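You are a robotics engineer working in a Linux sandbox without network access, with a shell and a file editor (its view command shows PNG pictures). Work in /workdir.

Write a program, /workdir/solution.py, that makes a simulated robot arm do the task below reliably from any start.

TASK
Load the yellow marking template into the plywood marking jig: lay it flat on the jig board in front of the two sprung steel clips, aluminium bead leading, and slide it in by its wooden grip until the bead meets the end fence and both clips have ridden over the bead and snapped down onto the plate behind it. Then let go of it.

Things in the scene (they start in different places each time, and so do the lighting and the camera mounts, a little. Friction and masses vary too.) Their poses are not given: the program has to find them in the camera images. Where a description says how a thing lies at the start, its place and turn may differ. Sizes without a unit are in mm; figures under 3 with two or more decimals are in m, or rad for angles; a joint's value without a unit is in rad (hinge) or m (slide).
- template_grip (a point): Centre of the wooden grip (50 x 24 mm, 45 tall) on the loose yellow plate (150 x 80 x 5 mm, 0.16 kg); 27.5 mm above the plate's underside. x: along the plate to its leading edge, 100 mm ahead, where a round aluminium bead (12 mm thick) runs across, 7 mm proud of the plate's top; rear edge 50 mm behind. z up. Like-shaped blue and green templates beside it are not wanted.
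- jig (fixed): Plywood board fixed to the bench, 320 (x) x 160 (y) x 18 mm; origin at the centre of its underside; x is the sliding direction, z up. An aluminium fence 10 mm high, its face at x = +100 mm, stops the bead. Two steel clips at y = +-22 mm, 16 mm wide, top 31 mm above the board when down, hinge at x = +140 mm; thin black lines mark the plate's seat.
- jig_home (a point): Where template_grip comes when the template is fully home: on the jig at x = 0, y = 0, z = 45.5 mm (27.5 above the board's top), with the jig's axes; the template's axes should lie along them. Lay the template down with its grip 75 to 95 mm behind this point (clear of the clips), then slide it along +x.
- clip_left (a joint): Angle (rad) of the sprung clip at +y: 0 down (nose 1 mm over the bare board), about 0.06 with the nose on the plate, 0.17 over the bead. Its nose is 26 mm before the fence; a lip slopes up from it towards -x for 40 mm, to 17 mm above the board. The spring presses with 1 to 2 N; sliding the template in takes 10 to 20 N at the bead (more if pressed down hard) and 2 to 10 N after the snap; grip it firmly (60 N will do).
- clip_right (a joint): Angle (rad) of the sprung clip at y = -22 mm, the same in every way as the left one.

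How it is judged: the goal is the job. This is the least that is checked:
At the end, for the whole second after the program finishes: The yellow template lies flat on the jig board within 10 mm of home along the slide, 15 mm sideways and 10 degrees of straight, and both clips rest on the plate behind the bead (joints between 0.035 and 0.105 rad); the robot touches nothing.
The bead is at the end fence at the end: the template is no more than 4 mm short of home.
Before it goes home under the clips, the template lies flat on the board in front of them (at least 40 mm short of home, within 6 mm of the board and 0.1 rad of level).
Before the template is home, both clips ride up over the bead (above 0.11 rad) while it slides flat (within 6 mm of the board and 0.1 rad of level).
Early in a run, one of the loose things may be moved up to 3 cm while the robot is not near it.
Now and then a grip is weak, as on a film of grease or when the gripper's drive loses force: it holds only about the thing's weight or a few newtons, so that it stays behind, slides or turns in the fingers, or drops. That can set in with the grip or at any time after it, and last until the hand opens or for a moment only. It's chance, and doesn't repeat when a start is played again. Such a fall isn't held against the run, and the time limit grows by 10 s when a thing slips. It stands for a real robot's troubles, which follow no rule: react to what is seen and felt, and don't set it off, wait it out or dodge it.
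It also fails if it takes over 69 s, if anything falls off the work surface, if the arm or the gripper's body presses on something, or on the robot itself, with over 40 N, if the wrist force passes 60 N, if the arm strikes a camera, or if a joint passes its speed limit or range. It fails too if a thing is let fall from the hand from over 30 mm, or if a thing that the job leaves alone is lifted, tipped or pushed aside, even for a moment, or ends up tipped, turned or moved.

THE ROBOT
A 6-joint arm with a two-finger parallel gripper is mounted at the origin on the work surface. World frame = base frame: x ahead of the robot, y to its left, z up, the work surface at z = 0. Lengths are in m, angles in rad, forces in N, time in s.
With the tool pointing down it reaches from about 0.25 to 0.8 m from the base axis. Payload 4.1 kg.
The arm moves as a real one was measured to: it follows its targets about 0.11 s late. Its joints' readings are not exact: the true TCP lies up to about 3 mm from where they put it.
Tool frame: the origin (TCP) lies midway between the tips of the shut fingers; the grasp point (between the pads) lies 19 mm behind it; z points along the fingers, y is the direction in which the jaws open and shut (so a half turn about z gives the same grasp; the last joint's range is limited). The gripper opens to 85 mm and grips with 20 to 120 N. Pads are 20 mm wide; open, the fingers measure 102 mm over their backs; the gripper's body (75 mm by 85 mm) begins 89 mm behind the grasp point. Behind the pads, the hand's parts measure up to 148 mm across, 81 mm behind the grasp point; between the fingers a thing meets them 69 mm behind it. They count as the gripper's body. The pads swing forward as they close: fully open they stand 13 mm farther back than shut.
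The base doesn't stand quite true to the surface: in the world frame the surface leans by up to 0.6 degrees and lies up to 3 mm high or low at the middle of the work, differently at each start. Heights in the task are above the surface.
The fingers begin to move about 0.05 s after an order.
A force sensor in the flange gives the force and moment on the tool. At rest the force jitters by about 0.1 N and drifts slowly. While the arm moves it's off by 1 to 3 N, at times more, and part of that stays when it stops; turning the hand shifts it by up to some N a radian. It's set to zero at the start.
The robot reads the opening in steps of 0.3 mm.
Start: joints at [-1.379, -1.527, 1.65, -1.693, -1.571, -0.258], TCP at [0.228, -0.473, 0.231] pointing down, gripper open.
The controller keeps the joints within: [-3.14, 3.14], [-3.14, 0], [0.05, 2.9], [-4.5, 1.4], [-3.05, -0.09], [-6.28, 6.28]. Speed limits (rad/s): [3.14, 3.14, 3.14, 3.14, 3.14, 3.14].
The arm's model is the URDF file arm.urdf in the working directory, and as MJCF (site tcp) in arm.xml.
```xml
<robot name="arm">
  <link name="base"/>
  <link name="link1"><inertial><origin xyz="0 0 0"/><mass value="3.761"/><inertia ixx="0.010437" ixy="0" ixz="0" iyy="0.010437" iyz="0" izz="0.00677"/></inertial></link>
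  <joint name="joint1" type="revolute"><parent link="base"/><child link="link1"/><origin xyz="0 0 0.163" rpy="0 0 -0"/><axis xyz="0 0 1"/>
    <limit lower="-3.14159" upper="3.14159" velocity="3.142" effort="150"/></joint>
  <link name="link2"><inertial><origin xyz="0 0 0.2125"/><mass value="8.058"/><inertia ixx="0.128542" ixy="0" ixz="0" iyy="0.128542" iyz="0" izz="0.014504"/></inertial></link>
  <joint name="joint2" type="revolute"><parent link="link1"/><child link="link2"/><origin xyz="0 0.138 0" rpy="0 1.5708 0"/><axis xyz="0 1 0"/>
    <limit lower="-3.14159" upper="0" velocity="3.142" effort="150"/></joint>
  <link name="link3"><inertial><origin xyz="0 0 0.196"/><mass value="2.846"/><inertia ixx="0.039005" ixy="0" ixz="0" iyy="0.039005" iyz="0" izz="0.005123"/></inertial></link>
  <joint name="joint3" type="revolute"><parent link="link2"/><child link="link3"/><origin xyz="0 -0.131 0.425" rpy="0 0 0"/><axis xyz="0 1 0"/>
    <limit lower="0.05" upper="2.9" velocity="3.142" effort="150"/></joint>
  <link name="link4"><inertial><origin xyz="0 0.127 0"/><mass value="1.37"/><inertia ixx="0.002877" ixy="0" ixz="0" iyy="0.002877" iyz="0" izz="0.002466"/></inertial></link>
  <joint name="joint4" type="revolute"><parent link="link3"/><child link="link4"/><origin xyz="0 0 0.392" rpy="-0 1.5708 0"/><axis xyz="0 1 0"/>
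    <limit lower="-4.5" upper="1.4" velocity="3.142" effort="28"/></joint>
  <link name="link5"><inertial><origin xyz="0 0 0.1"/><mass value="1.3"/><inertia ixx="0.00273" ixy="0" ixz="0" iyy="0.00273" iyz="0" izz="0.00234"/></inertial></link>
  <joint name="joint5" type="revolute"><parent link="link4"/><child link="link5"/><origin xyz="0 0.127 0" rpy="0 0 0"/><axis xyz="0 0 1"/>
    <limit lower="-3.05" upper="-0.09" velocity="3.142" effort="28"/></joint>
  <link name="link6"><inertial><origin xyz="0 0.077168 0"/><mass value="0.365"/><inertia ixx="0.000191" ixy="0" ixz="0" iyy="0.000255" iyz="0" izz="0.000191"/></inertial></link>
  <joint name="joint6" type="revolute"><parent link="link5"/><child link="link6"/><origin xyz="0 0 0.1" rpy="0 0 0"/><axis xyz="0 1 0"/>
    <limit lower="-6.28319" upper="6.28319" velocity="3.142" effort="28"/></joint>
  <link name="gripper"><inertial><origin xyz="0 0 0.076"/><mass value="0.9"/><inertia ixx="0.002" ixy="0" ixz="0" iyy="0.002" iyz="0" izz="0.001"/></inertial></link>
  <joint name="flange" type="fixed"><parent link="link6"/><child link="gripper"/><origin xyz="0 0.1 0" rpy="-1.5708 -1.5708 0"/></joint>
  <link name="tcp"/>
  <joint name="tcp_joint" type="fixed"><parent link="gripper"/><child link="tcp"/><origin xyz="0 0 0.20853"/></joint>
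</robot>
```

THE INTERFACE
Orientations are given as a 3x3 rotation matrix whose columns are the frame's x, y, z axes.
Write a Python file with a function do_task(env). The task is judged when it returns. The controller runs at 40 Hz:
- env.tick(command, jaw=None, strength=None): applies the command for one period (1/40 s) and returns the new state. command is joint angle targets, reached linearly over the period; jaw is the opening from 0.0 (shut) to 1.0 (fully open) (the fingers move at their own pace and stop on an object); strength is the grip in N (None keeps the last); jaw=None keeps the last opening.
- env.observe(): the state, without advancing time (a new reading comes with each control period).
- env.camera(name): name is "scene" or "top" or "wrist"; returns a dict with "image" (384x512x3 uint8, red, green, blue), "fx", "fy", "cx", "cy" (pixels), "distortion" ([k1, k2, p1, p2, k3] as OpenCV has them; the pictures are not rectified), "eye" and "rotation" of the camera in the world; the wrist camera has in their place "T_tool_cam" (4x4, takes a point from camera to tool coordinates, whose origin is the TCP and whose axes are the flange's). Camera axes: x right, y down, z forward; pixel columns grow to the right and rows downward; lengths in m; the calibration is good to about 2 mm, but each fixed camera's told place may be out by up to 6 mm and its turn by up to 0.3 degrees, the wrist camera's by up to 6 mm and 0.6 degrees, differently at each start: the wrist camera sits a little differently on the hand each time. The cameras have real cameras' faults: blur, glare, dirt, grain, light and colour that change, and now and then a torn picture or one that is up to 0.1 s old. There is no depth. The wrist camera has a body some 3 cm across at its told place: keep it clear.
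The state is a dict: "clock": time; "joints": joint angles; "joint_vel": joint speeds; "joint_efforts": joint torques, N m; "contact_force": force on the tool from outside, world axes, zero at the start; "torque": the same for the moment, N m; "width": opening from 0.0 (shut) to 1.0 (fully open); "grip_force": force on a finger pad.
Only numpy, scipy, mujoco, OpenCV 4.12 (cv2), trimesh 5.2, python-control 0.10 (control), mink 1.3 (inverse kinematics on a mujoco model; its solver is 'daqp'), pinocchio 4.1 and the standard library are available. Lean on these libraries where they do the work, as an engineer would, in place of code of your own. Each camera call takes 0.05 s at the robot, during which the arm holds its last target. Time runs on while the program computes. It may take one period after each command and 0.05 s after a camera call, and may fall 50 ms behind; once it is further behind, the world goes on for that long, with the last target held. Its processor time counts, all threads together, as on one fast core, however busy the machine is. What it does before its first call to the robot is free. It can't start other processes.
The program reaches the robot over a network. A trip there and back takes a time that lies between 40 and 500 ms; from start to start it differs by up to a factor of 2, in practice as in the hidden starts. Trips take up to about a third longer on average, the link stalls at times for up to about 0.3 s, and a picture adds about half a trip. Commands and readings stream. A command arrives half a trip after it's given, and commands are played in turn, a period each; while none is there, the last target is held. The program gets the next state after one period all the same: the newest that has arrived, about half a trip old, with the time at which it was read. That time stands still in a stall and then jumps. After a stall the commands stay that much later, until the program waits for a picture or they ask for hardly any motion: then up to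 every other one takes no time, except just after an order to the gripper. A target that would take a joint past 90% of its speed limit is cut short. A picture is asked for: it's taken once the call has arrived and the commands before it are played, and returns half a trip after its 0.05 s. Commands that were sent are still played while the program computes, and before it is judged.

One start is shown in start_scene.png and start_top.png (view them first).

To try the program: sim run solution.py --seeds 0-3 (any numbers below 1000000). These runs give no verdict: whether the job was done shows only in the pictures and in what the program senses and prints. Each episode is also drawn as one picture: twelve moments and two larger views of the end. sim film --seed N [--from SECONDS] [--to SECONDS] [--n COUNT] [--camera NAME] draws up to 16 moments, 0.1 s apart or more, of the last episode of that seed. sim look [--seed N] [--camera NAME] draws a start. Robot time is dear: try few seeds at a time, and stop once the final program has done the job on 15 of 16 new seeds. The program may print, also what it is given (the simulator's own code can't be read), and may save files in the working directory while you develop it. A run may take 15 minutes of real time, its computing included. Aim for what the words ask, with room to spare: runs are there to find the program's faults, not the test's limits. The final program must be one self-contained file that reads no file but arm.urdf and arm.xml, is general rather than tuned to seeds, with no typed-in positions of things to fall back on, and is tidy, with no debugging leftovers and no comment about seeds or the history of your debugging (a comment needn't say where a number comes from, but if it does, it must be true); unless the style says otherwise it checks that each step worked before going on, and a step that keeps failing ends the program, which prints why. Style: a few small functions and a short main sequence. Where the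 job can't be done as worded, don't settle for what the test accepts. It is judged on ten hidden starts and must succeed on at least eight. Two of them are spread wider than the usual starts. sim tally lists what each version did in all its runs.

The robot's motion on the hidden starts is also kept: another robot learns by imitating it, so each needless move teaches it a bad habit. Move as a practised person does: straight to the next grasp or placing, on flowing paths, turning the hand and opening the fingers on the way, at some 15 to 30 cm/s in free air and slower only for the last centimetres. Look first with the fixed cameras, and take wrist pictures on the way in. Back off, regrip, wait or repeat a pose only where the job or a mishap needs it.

```bash
cd /workdir; ls -la; cat arm.xml; sim --help; nproc
```

View /workdir/start_scene.png

View /workdir/start_top.png

```text
total 476
drwxr-xr-x  3 agent agent   4096 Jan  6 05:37 .
drwxr-xr-x 23 root  root    4096 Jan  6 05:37 ..
-rw-r--r--  1 agent agent   2854 Jan  1  1970 arm.urdf
-rw-r--r--  1 agent agent   1909 Jan  1  1970 arm.xml
drwxr-xr-x  2 agent agent   4096 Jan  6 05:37 pics
-rw-r--r--  1 agent agent 233601 Jan  1  1970 start_scene.png
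-rw-r--r--  1 agent agent 227384 Jan  1  1970 start_top.png
<mujoco model="arm">
  <compiler angle="radian" eulerseq="XYZ"/>
  <worldbody>
    <body name="link1" pos="0 0 0.163" euler="0 0 -0">
      <joint name="joint1" axis="0 0 1" range="-3.14159 3.14159" armature="2.92"/>
      <inertial pos="0 0 0" mass="3.761" fullinertia="0.010437 0.010437 0.00677 0 0 0"/>
      <body name="link2" pos="0 0.138 0" euler="0 1.5708 0">
        <joint name="joint2" axis="0 1 0" range="-3.14159 0" armature="2.92"/>
        <inertial pos="0 0 0.2125" mass="8.058" fullinertia="0.128542 0.128542 0.014504 0 0 0"/>
        <body name="link3" pos="0 -0.131 0.425" euler="0 0 0">
          <joint name="joint3" axis="0 1 0" range="0.05 2.9" armature="2.59"/>
          <inertial pos="0 0 0.196" mass="2.846" fullinertia="0.039005 0.039005 0.005123 0 0 0"/>
          <body name="link4" pos="0 0 0.392" euler="-0 1.5708 0">
            <joint name="joint4" axis="0 1 0" range="-4.5 1.4" armature="0.303"/>
            <inertial pos="0 0.127 0" mass="1.37" fullinertia="0.002877 0.002877 0.002466 0 0 0"/>
            <body name="link5" pos="0 0.127 0" euler="0 0 0">
              <joint name="joint5" axis="0 0 1" range="-3.05 -0.09" armature="0.298"/>
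              <inertial pos="0 0 0.1" mass="1.3" fullinertia="0.00273 0.00273 0.00234 0 0 0"/>
              <body name="link6" pos="0 0 0.1" euler="0 0 0">
                <joint name="joint6" axis="0 1 0" range="-6.28319 6.28319" armature="0.292"/>
                <inertial pos="0 0.077168 0" mass="0.365" fullinertia="0.000191 0.000255 0.000191 0 0 0"/>
                <body name="gripper" pos="0 0.1 0" euler="-1.5708 -1.5708 0">
                  <inertial pos="0 0 0.076" mass="0.9" diaginertia="0.002 0.002 0.001"/>
                  <site name="tcp" pos="0 0 0.20853"/>
                </body>
              </body>
            </body>
          </body>
        </body>
      </body>
    </body>
  </worldbody>
</mujoco>usage: sim [-h] {run,look,film,tally} ...

positional arguments:
  {run,look,film,tally}

options:
  -h, --help            show this help message and exit
4
```

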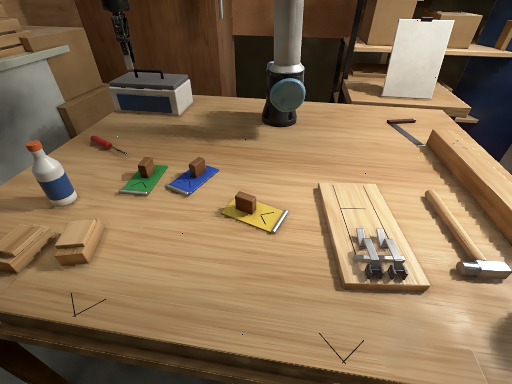

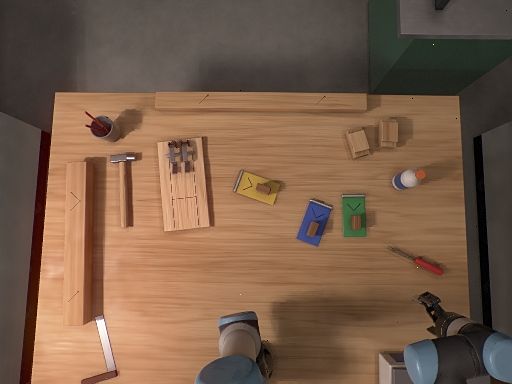

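```bash
cd /workdir; for c in run look film tally; do sim $c -h; done; for s in 1 2 3 4 5 6; do sim look --seed $s --camera top; done; ls pics
```

```text
usage: sim run [-h] [--seeds SEEDS] [--film] program

positional arguments:
  program

options:
  -h, --help     show this help message and exit
  --seeds SEEDS
  --film
usage: sim look [-h] [--seed SEED] [--camera CAMERA]

options:
  -h, --help       show this help message and exit
  --seed SEED
  --camera CAMERA
usage: sim film [-h] [--seed SEED] [--from START] [--to STOP] [--n N]
                [--camera CAMERA]

options:
  -h, --help       show this help message and exit
  --seed SEED
  --from START
  --to STOP
  --n N
  --camera CAMERA
usage: sim tally [-h] [program]

positional arguments:
  program

options:
  -h, --help  show this help message and exit
picture: /workdir/pics/look_1.png
picture: /workdir/pics/look_2.png
picture: /workdir/pics/look_3.png
picture: /workdir/pics/look_4.png
picture: /workdir/pics/look_5.png
picture: /workdir/pics/look_6.png
look_1.png
look_2.png
look_3.png
look_4.png
look_5.png
look_6.png
```

```bash
cd /workdir; for s in 7 8 9 10 11 12; do sim look --seed $s --camera top; done; python3 -c "
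import cv2,numpy as np
ims=[cv2.imread(f'pics/look_{i}.png') for i in range(1,13)]
print(ims[0].shape)
cv2.imwrite('m.png',np.vstack([np.hstack(ims[i*3:i*3+3]) for i in range(4)]))"
```

View /workdir/m.png

```text
picture: /workdir/pics/look_7.png
picture: /workdir/pics/look_8.png
picture: /workdir/pics/look_9.png
picture: /workdir/pics/look_10.png
picture: /workdir/pics/look_11.png
picture: /workdir/pics/look_12.png
(384, 512, 3)
```

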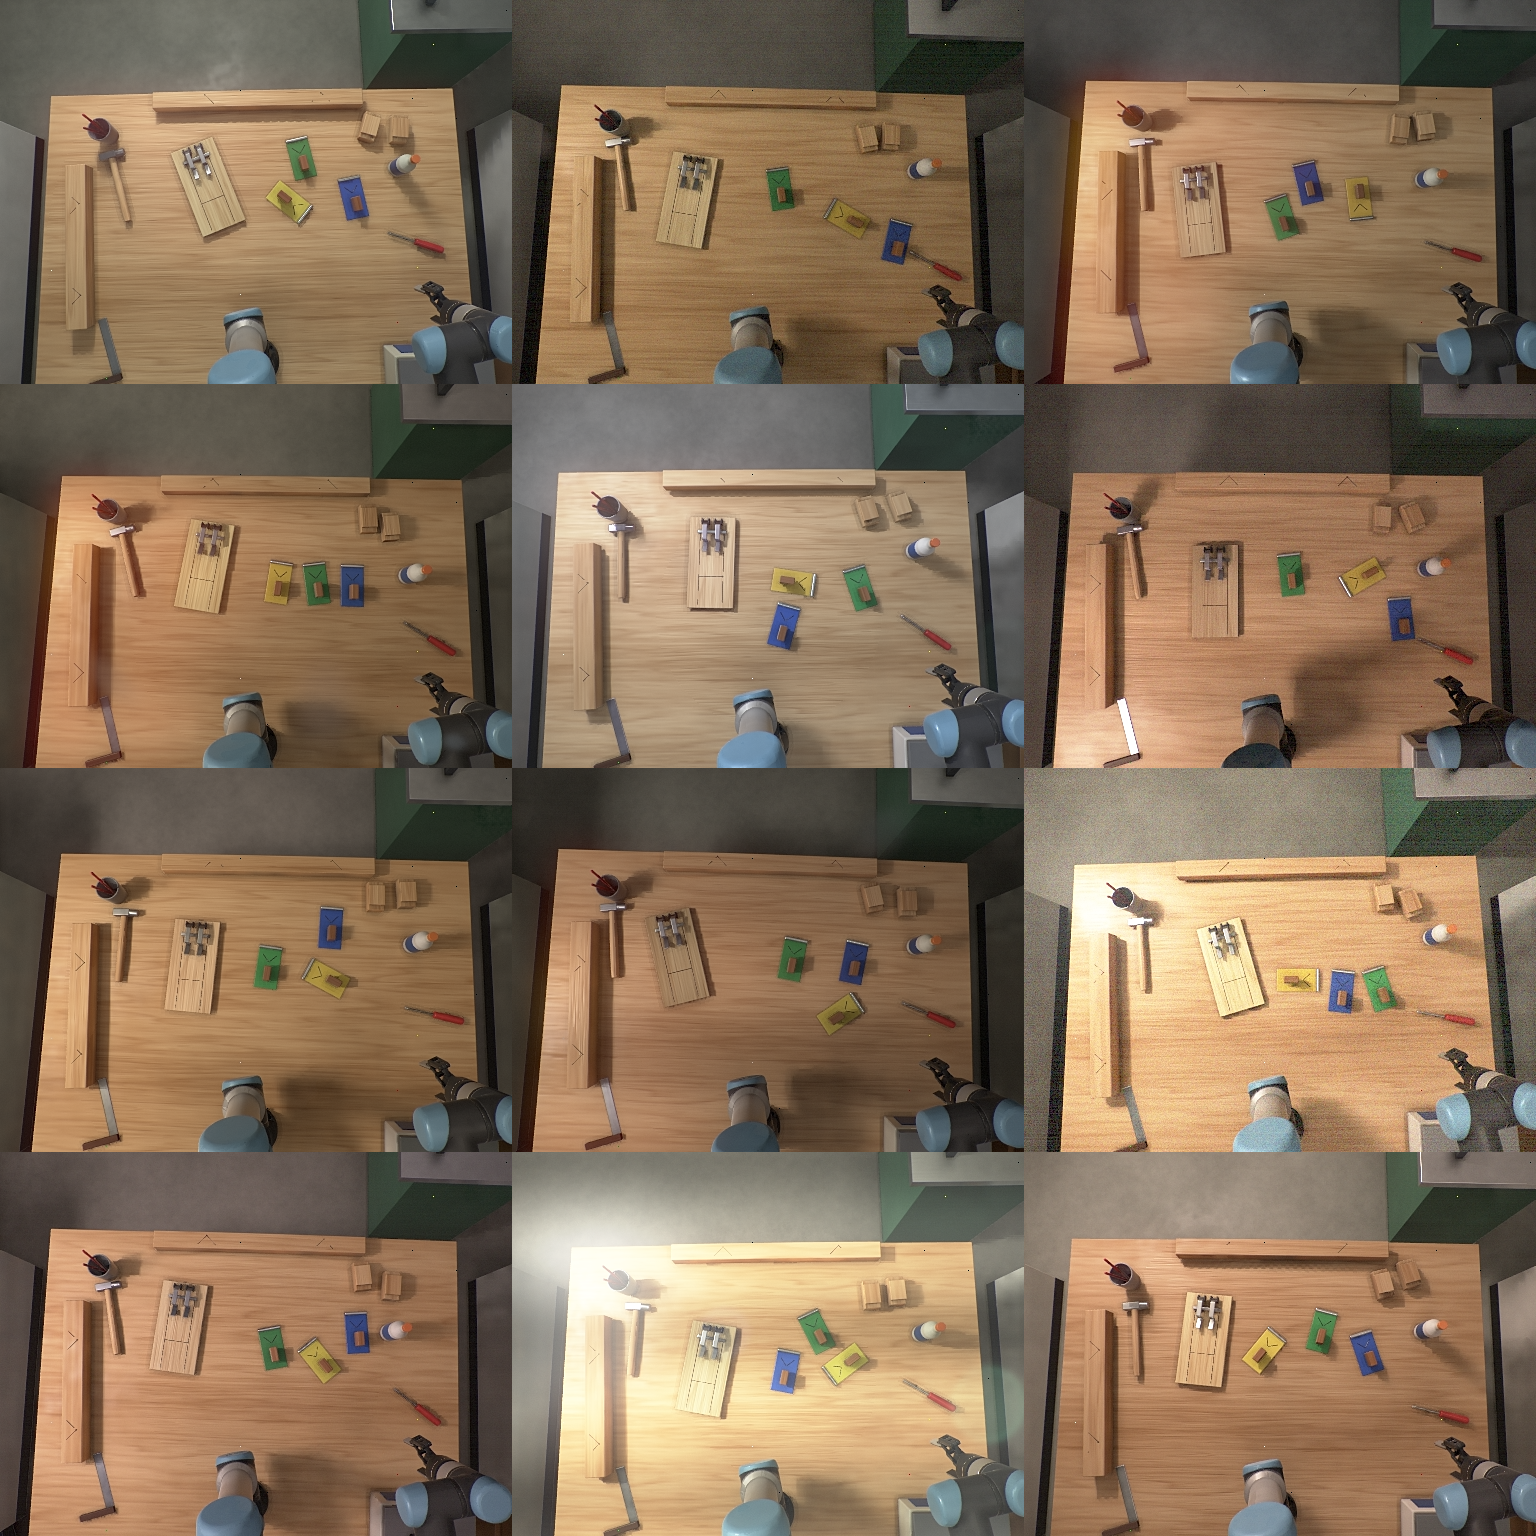

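```bash
cd /workdir; mkdir -p data; cat > survey.py <<'E'
import numpy as np, mujoco, pickle, time, os
m=mujoco.MjModel.from_xml_path('arm.xml'); d=mujoco.MjData(m)
def fk(q):
    d.qpos[:]=q; mujoco.mj_kinematics(m,d); mujoco.mj_comPos(m,d)
    return d.site_xpos[0].copy(), d.site_xmat[0].reshape(3,3).copy()
from scipy.spatial.transform import Rotation as Ro
def ik(p,R,q):
    q=q.copy()
    for i in range(50):
        p0,R0=fk(q); J=np.zeros((6,6)); mujoco.mj_jacSite(m,d,J[:3],J[3:],0)
        e=np.r_[p-p0,Ro.from_matrix(R@R0.T).as_rotvec()]
        q+=np.clip(np.linalg.solve(J,e),-.3,.3)
    return q
def down(a): return np.array([[np.cos(a),np.sin(a),0],[np.sin(a),-np.cos(a),0],[0,0,-1.]])
def do_task(env):
    s=env.observe(); q=np.array(s['joints']); print(s, fk(q))
    out={}
    for n in ['top','scene','wrist']:
        out[n]=env.camera(n); print(n,{k:v for k,v in out[n].items() if k!='image'}, env.observe()['clock'])
    R=fk(q)[1]; a=np.arctan2(R[1,0],R[0,0]); print(a)
    out['w']=[]
    for p,aa in [((.5,-.2,.22),a),((.48,.17,.2),a)]:
        q1=ik(np.array(p),down(aa),q)
        for t in np.linspace(0,1,70): env.tick(q+(q1-q)*(3*t*t-2*t**3))
        for t in range(10): env.tick(q1)
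        q=q1
        c=env.camera('wrist'); s=env.observe(); c['q']=s['joints']; out['w'].append(c); print(q,s)
    pickle.dump(out,open(f'data/s{len(os.listdir("data"))}_{os.getpid()}.pkl','wb'))
E
sim run survey.py --seeds 11; ls data
```

```text
seed 11: ran (7.31 s)
  peaks (forces smoothed over 0.04 s; joint_speed as a share of its limit): {'wrist_N': 0.89, 'joint_speed': 0.21}
  printed:
    {'clock': 0.0, 'joints': array([-1.379088, -1.527096,  1.649592, -1.693212, -1.5708  , -0.258096]), 'joint_vel': array([ 0.00043921, -0.00067044, -0.00104655, -0.00186549, -0.00021717,
           -0.00038186]), 'joint_efforts': array([-1.25577428e-02, -2.53204544e+01, -2.29859813e+01, -2.49019212e+00,
           -3.59080109e-04, -5.03251855e-02]), 'contact_force': array([0., 0., 0.]), 'torque': array([ 0.00476684, -0.00881026, -0.00786838]), 'grip_force': 0.0, 'width': 0.9983957845433256} (array([ 0.22826022, -0.47277319,  0.23115555]), array([[ 4.34792640e-01, -9.00530599e-01, -2.36186658e-05],
           [-9.00530595e-01, -4.34792640e-01,  8.37700857e-05],
           [-8.57067475e-05, -1.51532855e-05, -9.99999996e-01]]))
    top {'fx': 345.12, 'fy': 344.74666666666667, 'cx': 263.21733333333333, 'cy': 191.98, 'distortion': array([-5.457e-02,  6.415e-02,  2.800e-04, -1.000e-05, -2.073e-02]), 'eye': array([ 0.42962989, -0.03061752,  1.22156718]), 'rotation': array([[-0.00596092, -0.99383511,  0.1107079 ],
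           [-0.99992322,  0.00712665,  0.01013703],
           [-0.01086351, -0.11063898, -0.99380129]])} 0.2917
    scene {'fx': 262.3644444444445, 'fy': 262.3644444444445, 'cx': 255.5, 'cy': 191.5, 'distortion': array([-0.0058,  0.0002,  0.    ,  0.    ,  0.    ]), 'eye': array([1.04143161, 0.07918541, 0.44765743]), 'rotation': array([[-0.20342186,  0.60612334, -0.76891745],
           [ 0.97908766,  0.12382475, -0.16141494],
           [-0.00262636, -0.78567291, -0.61863655]])} 0.675
    wrist {'fx': 345.648, 'fy': 345.208, 'cx': 257.012, 'cy': 194.036, 'distortion': array([-0.05527,  0.06271, -0.00089,  0.00088, -0.02046]), 'T_tool_cam': array([[ 4.30930917e-04, -9.75390521e-01, -2.20483889e-01,
             6.54729549e-02],
           [ 9.99999813e-01,  5.16102058e-04, -3.28687139e-04,
             1.13594533e-02],
           [ 4.34390509e-04, -2.20483706e-01,  9.75390561e-01,
            -1.88539292e-01],
           [ 0.00000000e+00,  0.00000000e+00,  0.00000000e+00,
             1.00000000e+00]])} 1.0667
    -1.1209883258270974
    [-0.63198088 -1.49092702  1.63972495 -1.71960333 -1.57079308  0.48901112] {'clock': 3.4917, 'joints': array([-0.631968, -1.490928,  1.639728, -1.7196  , -1.5708  ,  0.489   ]), 'joint_vel': array([ 0.00041346,  0.00062965, -0.00093524,  0.00047332,  0.00127702,
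           -0.00109352]), 'joint_efforts': array([ 9.45223881e-02, -2.68874411e+01, -2.28351290e+01, -2.53457570e+00,
           -1.31801689e-02, -5.31121383e-02]), 'contact_force': array([-0.51482182, -1.18770819, -0.09543669]), 'torque': array([ 0.00213123,  0.01917611, -0.0057634 ]), 'grip_force': 0.0, 'width': 0.9983957845433256}
    [ 0.07409573 -1.55340123  1.75737547 -1.77478133 -1.57079498  1.19508773] {'clock': 5.8917, 'joints': array([ 0.0741  , -1.5534  ,  1.757376, -1.774776, -1.570788,  1.19508 ]), 'joint_vel': array([-7.31148436e-04, -2.45921939e-04,  1.21249952e-03,  6.61909783e-05,
            6.02570778e-04, -2.32624613e-03]), 'joint_efforts': array([ 1.35040050e-01, -2.38493773e+01, -2.26574748e+01, -2.54573651e+00,
           -6.88838957e-03,  1.20923249e-02]), 'contact_force': array([ 0.59186089, -1.10279892,  0.88074211]), 'torque': array([-0.00124461,  0.01489247, -0.00294175]), 'grip_force': 0.0, 'width': 0.9983957845433256}
seed 11 drawn, picture: /workdir/pics/film_1_11.png
1 run
s0_1628.pkl
```

```bash
cd /workdir; python3 -c "
import cv2,numpy as np,pickle,glob
o=pickle.load(open(glob.glob('data/s0*')[0],'rb'))
ims=[o['top'],o['scene'],*o['w']]
ims=[cv2.resize(i['image'][...,::-1],None,fx=2,fy=2,interpolation=cv2.INTER_CUBIC) for i in ims]
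cv2.imwrite('m.png',np.vstack([np.hstack(ims[i*2:i*2+2]) for i in range(2)]))"
```

View /workdir/m.png

View /workdir/pics/film_1_11.png

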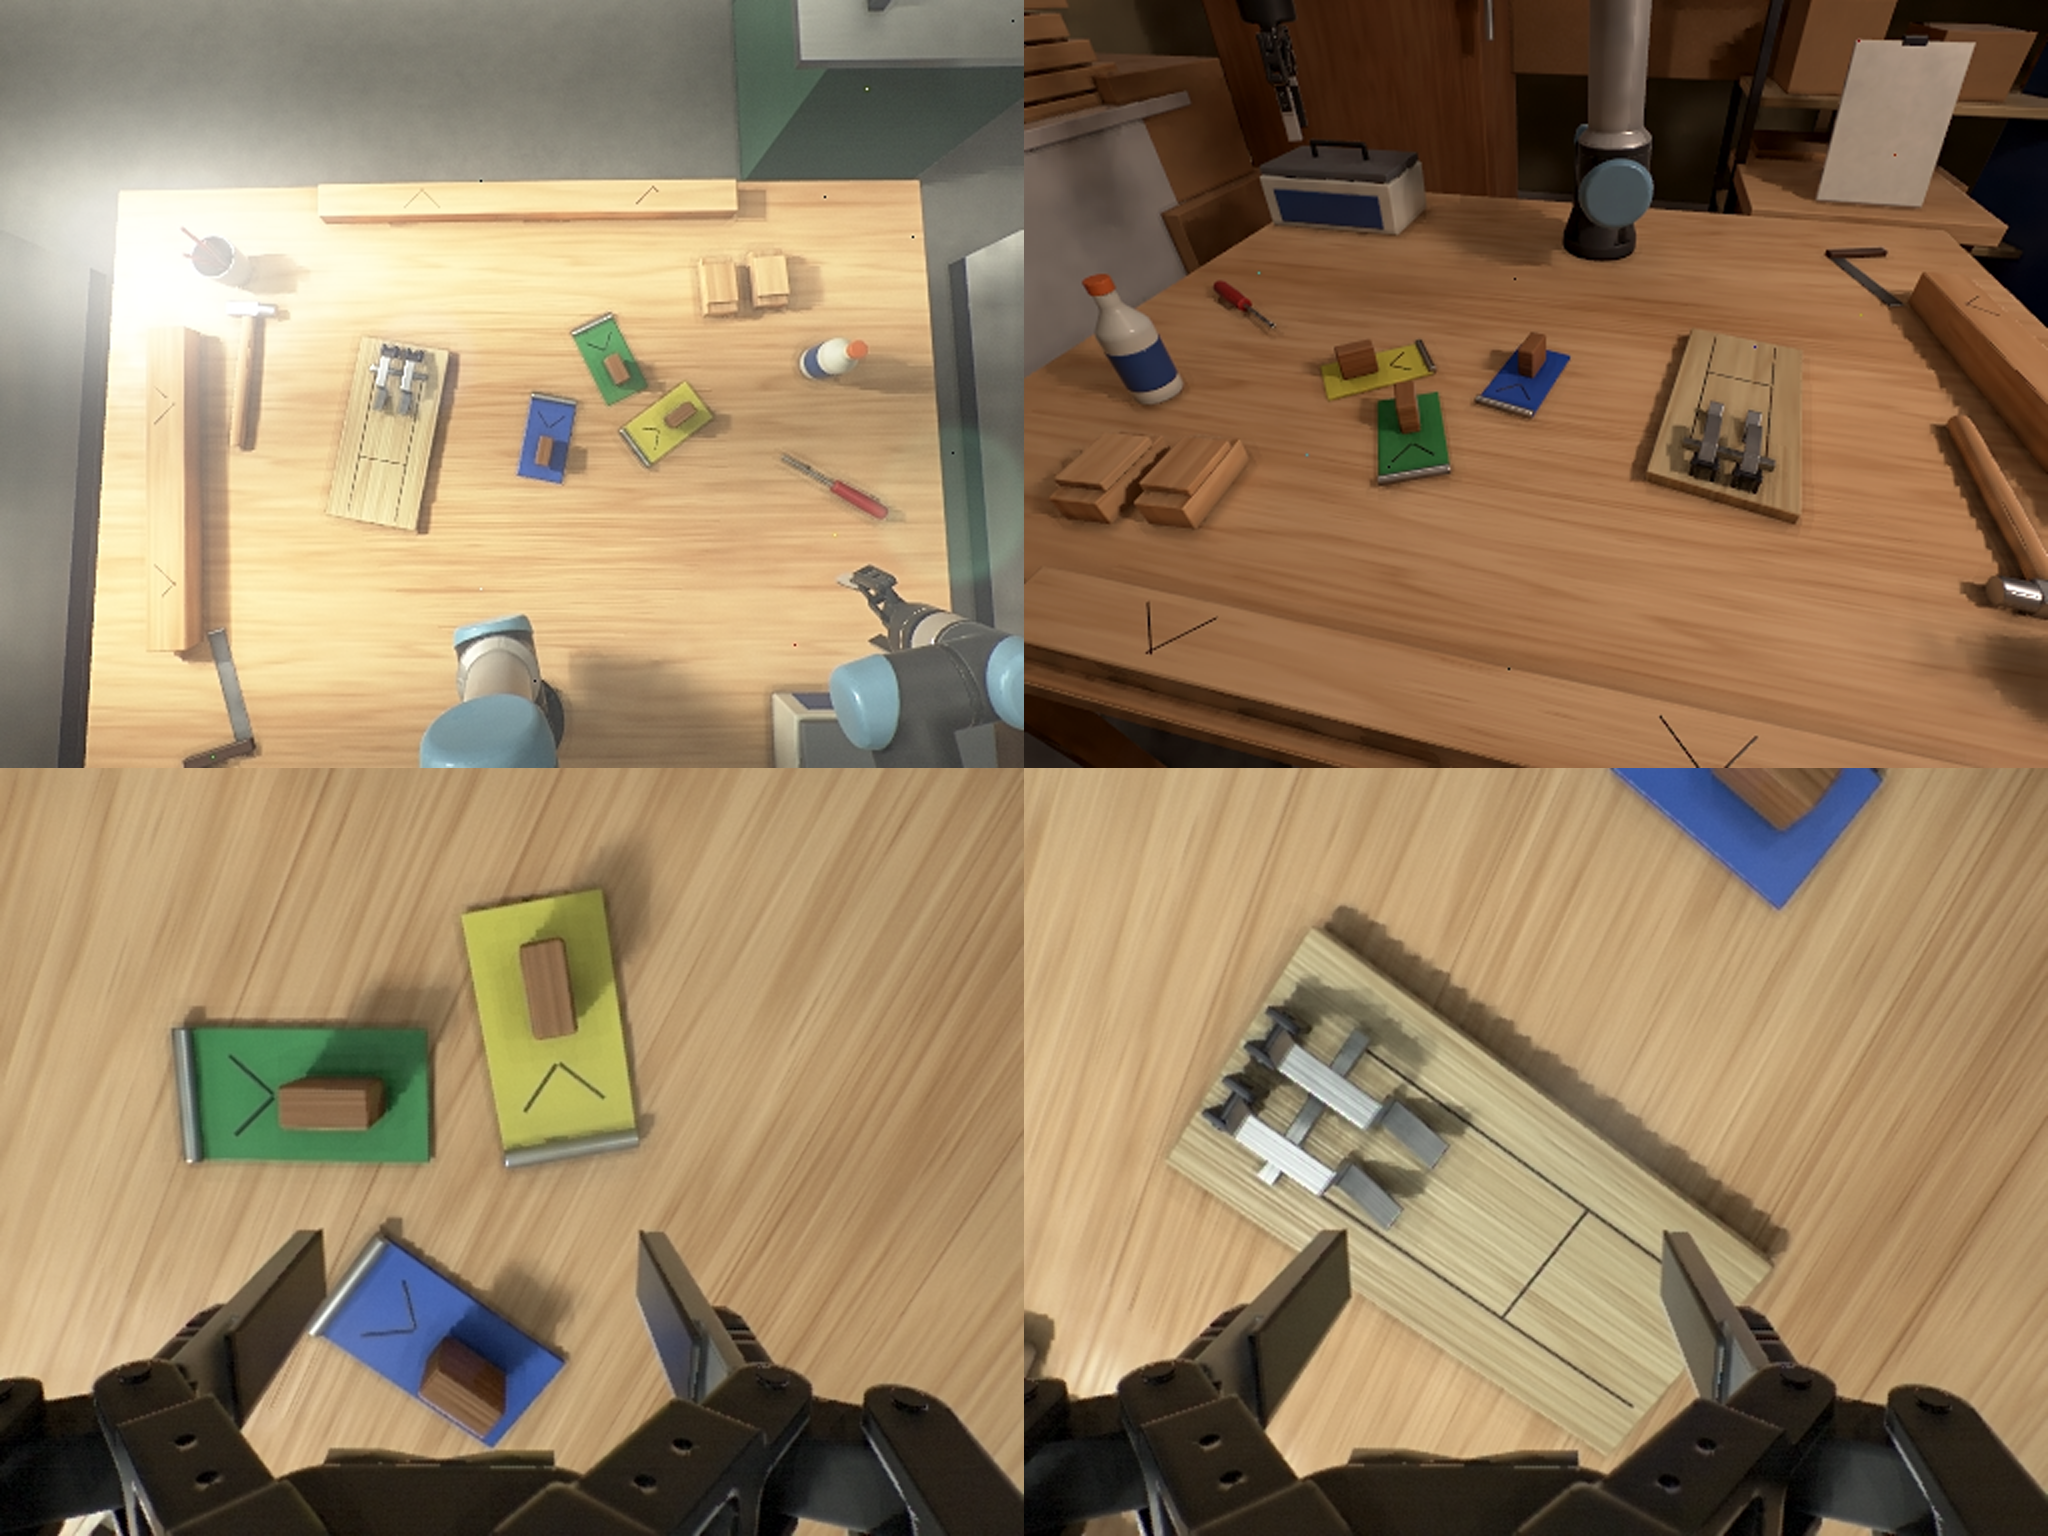

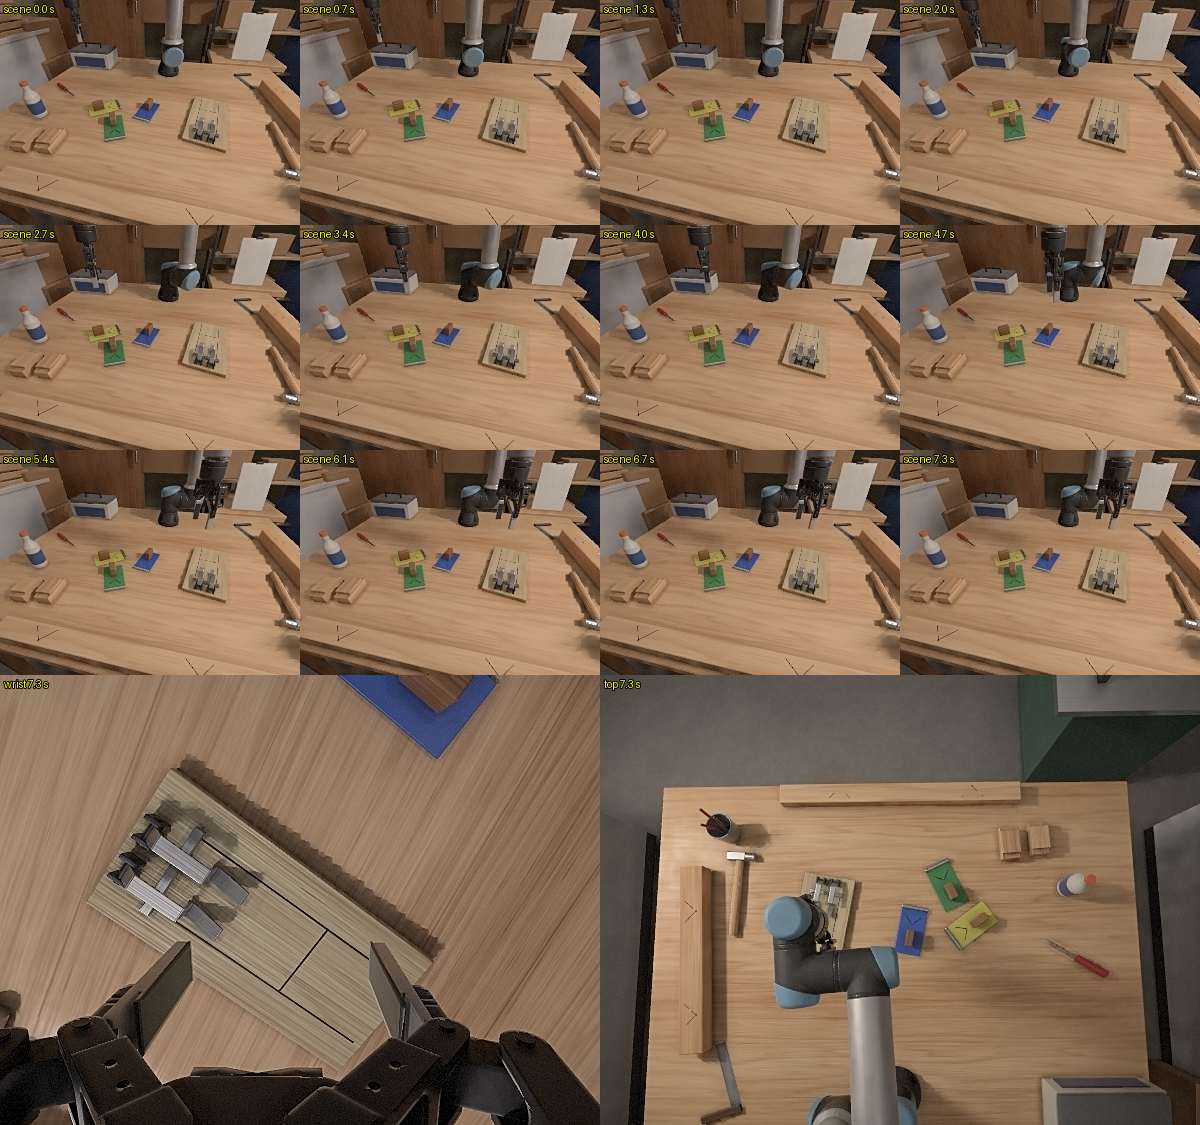

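```bash
cd /workdir; cat > meas.py <<'E'
import cv2,numpy as np,pickle,glob
from survey import fk
o=pickle.load(open(glob.glob('data/s0*')[0],'rb'))
def cam(c):
    p,R=fk(c['q']); T=np.eye(4);T[:3,:3]=R;T[:3,3]=p; return T@c['T_tool_cam']
def K(c): return np.array([[c['fx'],0,c['cx']],[0,c['fy'],c['cy']],[0,0,1]])
def back(c,uv,z):
    T=cam(c); n=cv2.undistortPoints(np.array(uv,float).reshape(-1,1,2),K(c),c['distortion']).reshape(-1,2)
    r=np.c_[n,np.ones(len(n))]@T[:3,:3].T
    return T[:3,3]+r*((z-T[2,3])/r[:,2:])
def rect(c,ctr,yaw,z,w,h,s=4000):
    T=np.linalg.inv(cam(c)); X,Y=np.meshgrid((np.arange(w)-w/2)/s,-(np.arange(h)-h/2)/s)
    P=np.stack([ctr[0]+np.cos(yaw)*X-np.sin(yaw)*Y,ctr[1]+np.sin(yaw)*X+np.cos(yaw)*Y,X*0+z],-1).reshape(-1,3)@T[:3,:3].T+T[:3,3]
    uv=cv2.projectPoints(P,np.zeros(3),np.zeros(3),K(c),c['distortion'])[0].reshape(h,w,2).astype('f4')
    return cv2.remap(c['image'][...,::-1],uv,None,cv2.INTER_CUBIC)
c=o['w'][1]
P=back(c,np.array([(1312,925-768),(1168,1160-768),(1770,1270-768),(1587,1210-768),(1504,1318-768)])/2-.25,.018)
print(P,np.linalg.norm(P[0]-P[1]),np.linalg.norm(P[0]-P[2]),np.linalg.norm(P[3]-P[4]),cam(c)[:3,3])
d=P[0]-P[2];yaw=np.arctan2(d[1],d[0]);ctr=(P[1]+P[2])/2
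a=rect(c,ctr,yaw,.018,1400,720)
c=o['w'][0]
P=back(c,np.array([(462,914-768),(601,889-768),(505,1160-768),(637,1140-768)])/2-.25,.005)
print(P,np.linalg.norm(P[0]-P[1]),np.linalg.norm(P[0]-P[2]))
d=P[2]+P[3]-P[0]-P[1];yaw=np.arctan2(d[1],d[0])
b=rect(c,P.mean(0),yaw,.005,1400,720,8000)
cv2.imwrite('m.png',np.vstack([a,b]))
E
python3 meas.py; for s in $(seq 13 40); do sim look --seed $s --camera top >/dev/null; done; mkdir -p data/top; cp pics/look_*.png data/top/
```

View /workdir/m.png

```text
[[ 0.14593557 -0.10652715  0.018     ]
 [ 0.13366717  0.025411    0.018     ]
 [-0.21152144 -0.07026273  0.018     ]
 [-0.45213043 -0.20159663  0.018     ]
 [-0.12079296  0.01227375  0.018     ]] 0.1325073100511039 0.35929182565378043 0.39436665853884895 [0.49823714 0.10610366 0.38853735]
[[ 0.56548065 -0.29385207  0.005     ]
 [ 0.50180077 -0.33937225  0.005     ]
 [ 0.48291619 -0.17730783  0.005     ]
 [ 0.41739669 -0.22257701  0.005     ]] 0.0782765211985907 0.14282664096738826
```

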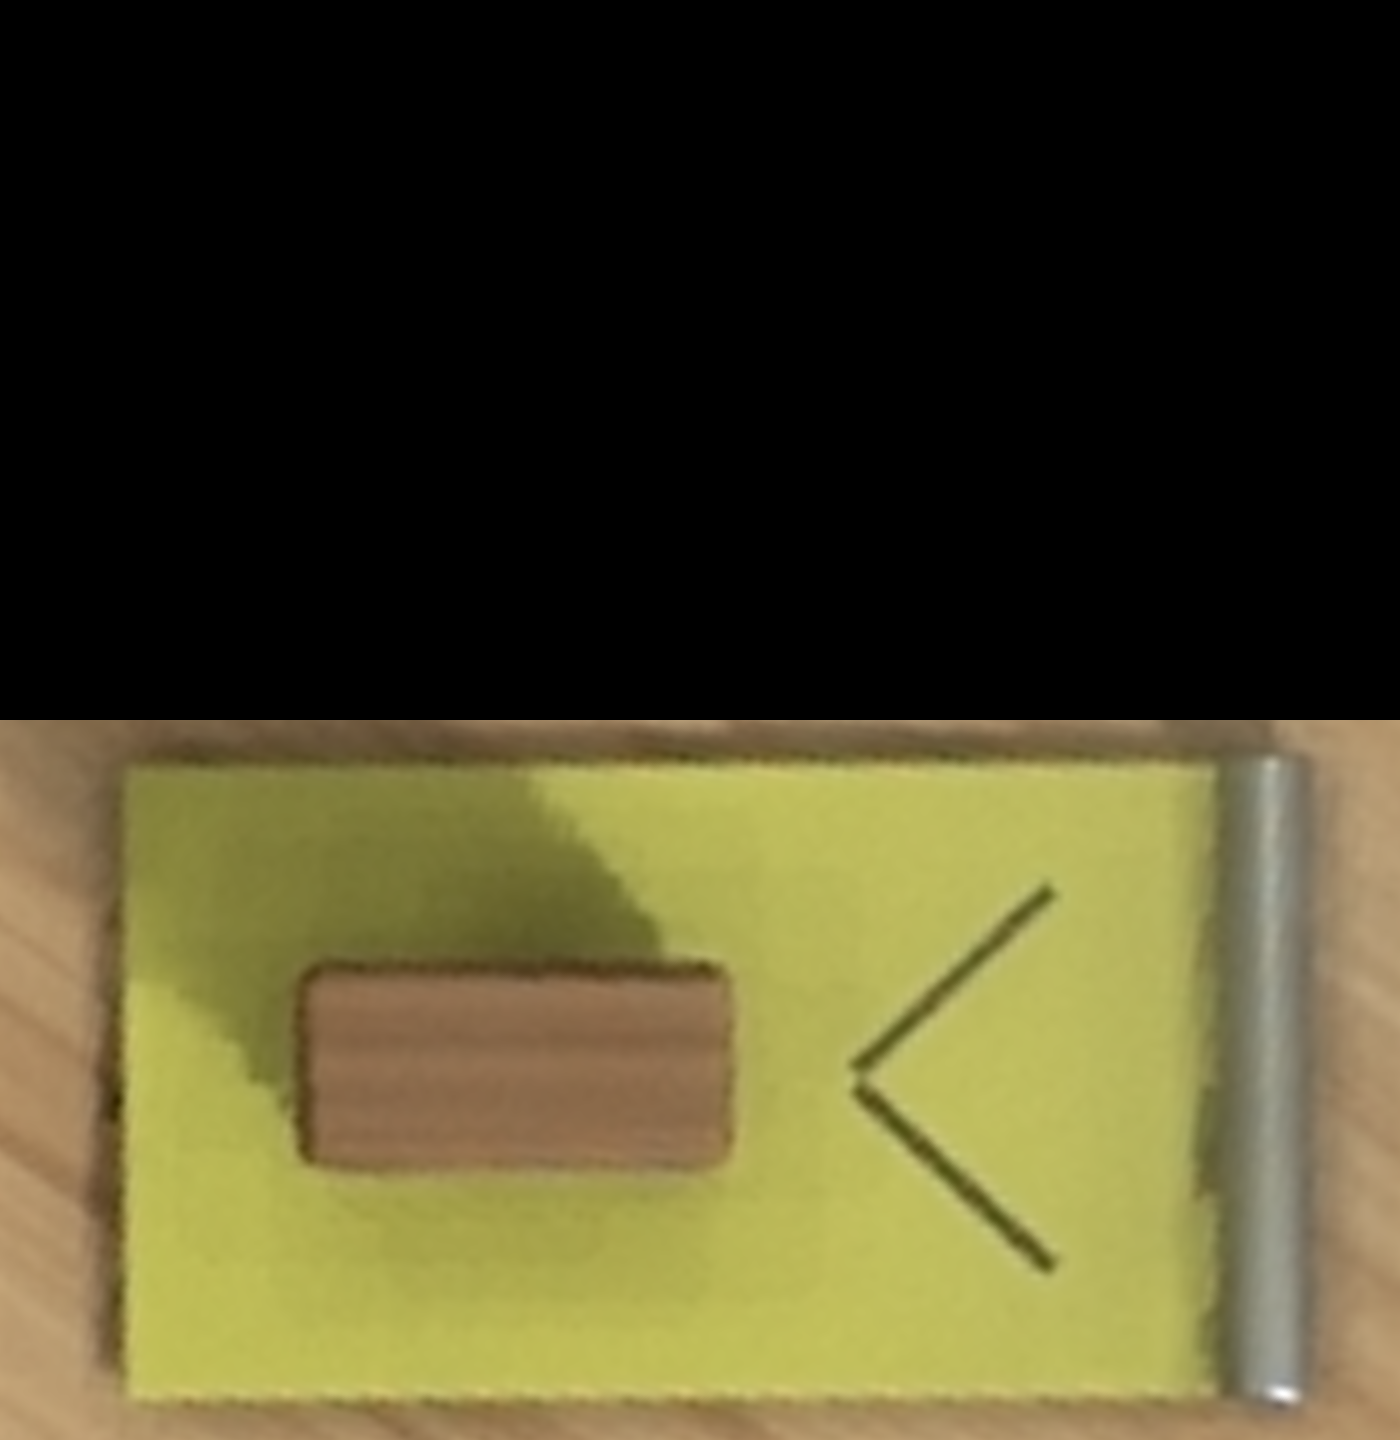

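```bash
cd /workdir; sed -i 's|(1504,1318-768)\])/2-.25|(1504,1318-768)])/2-.25-[512,0]|' meas.py; python3 meas.py
```

View /workdir/m.png

```text
[[0.62039397 0.12219164 0.018     ]
 [0.646988   0.27335399 0.018     ]
 [0.31313762 0.18399671 0.018     ]
 [0.4241475  0.19741882 0.018     ]
 [0.43804036 0.27725281 0.018     ]] 0.15348386748685164 0.31341080238725844 0.08103380107676748 [0.49823714 0.10610366 0.38853735]
[[ 0.56548065 -0.29385207  0.005     ]
 [ 0.50180077 -0.33937225  0.005     ]
 [ 0.48291619 -0.17730783  0.005     ]
 [ 0.41739669 -0.22257701  0.005     ]] 0.0782765211985907 0.14282664096738826
```

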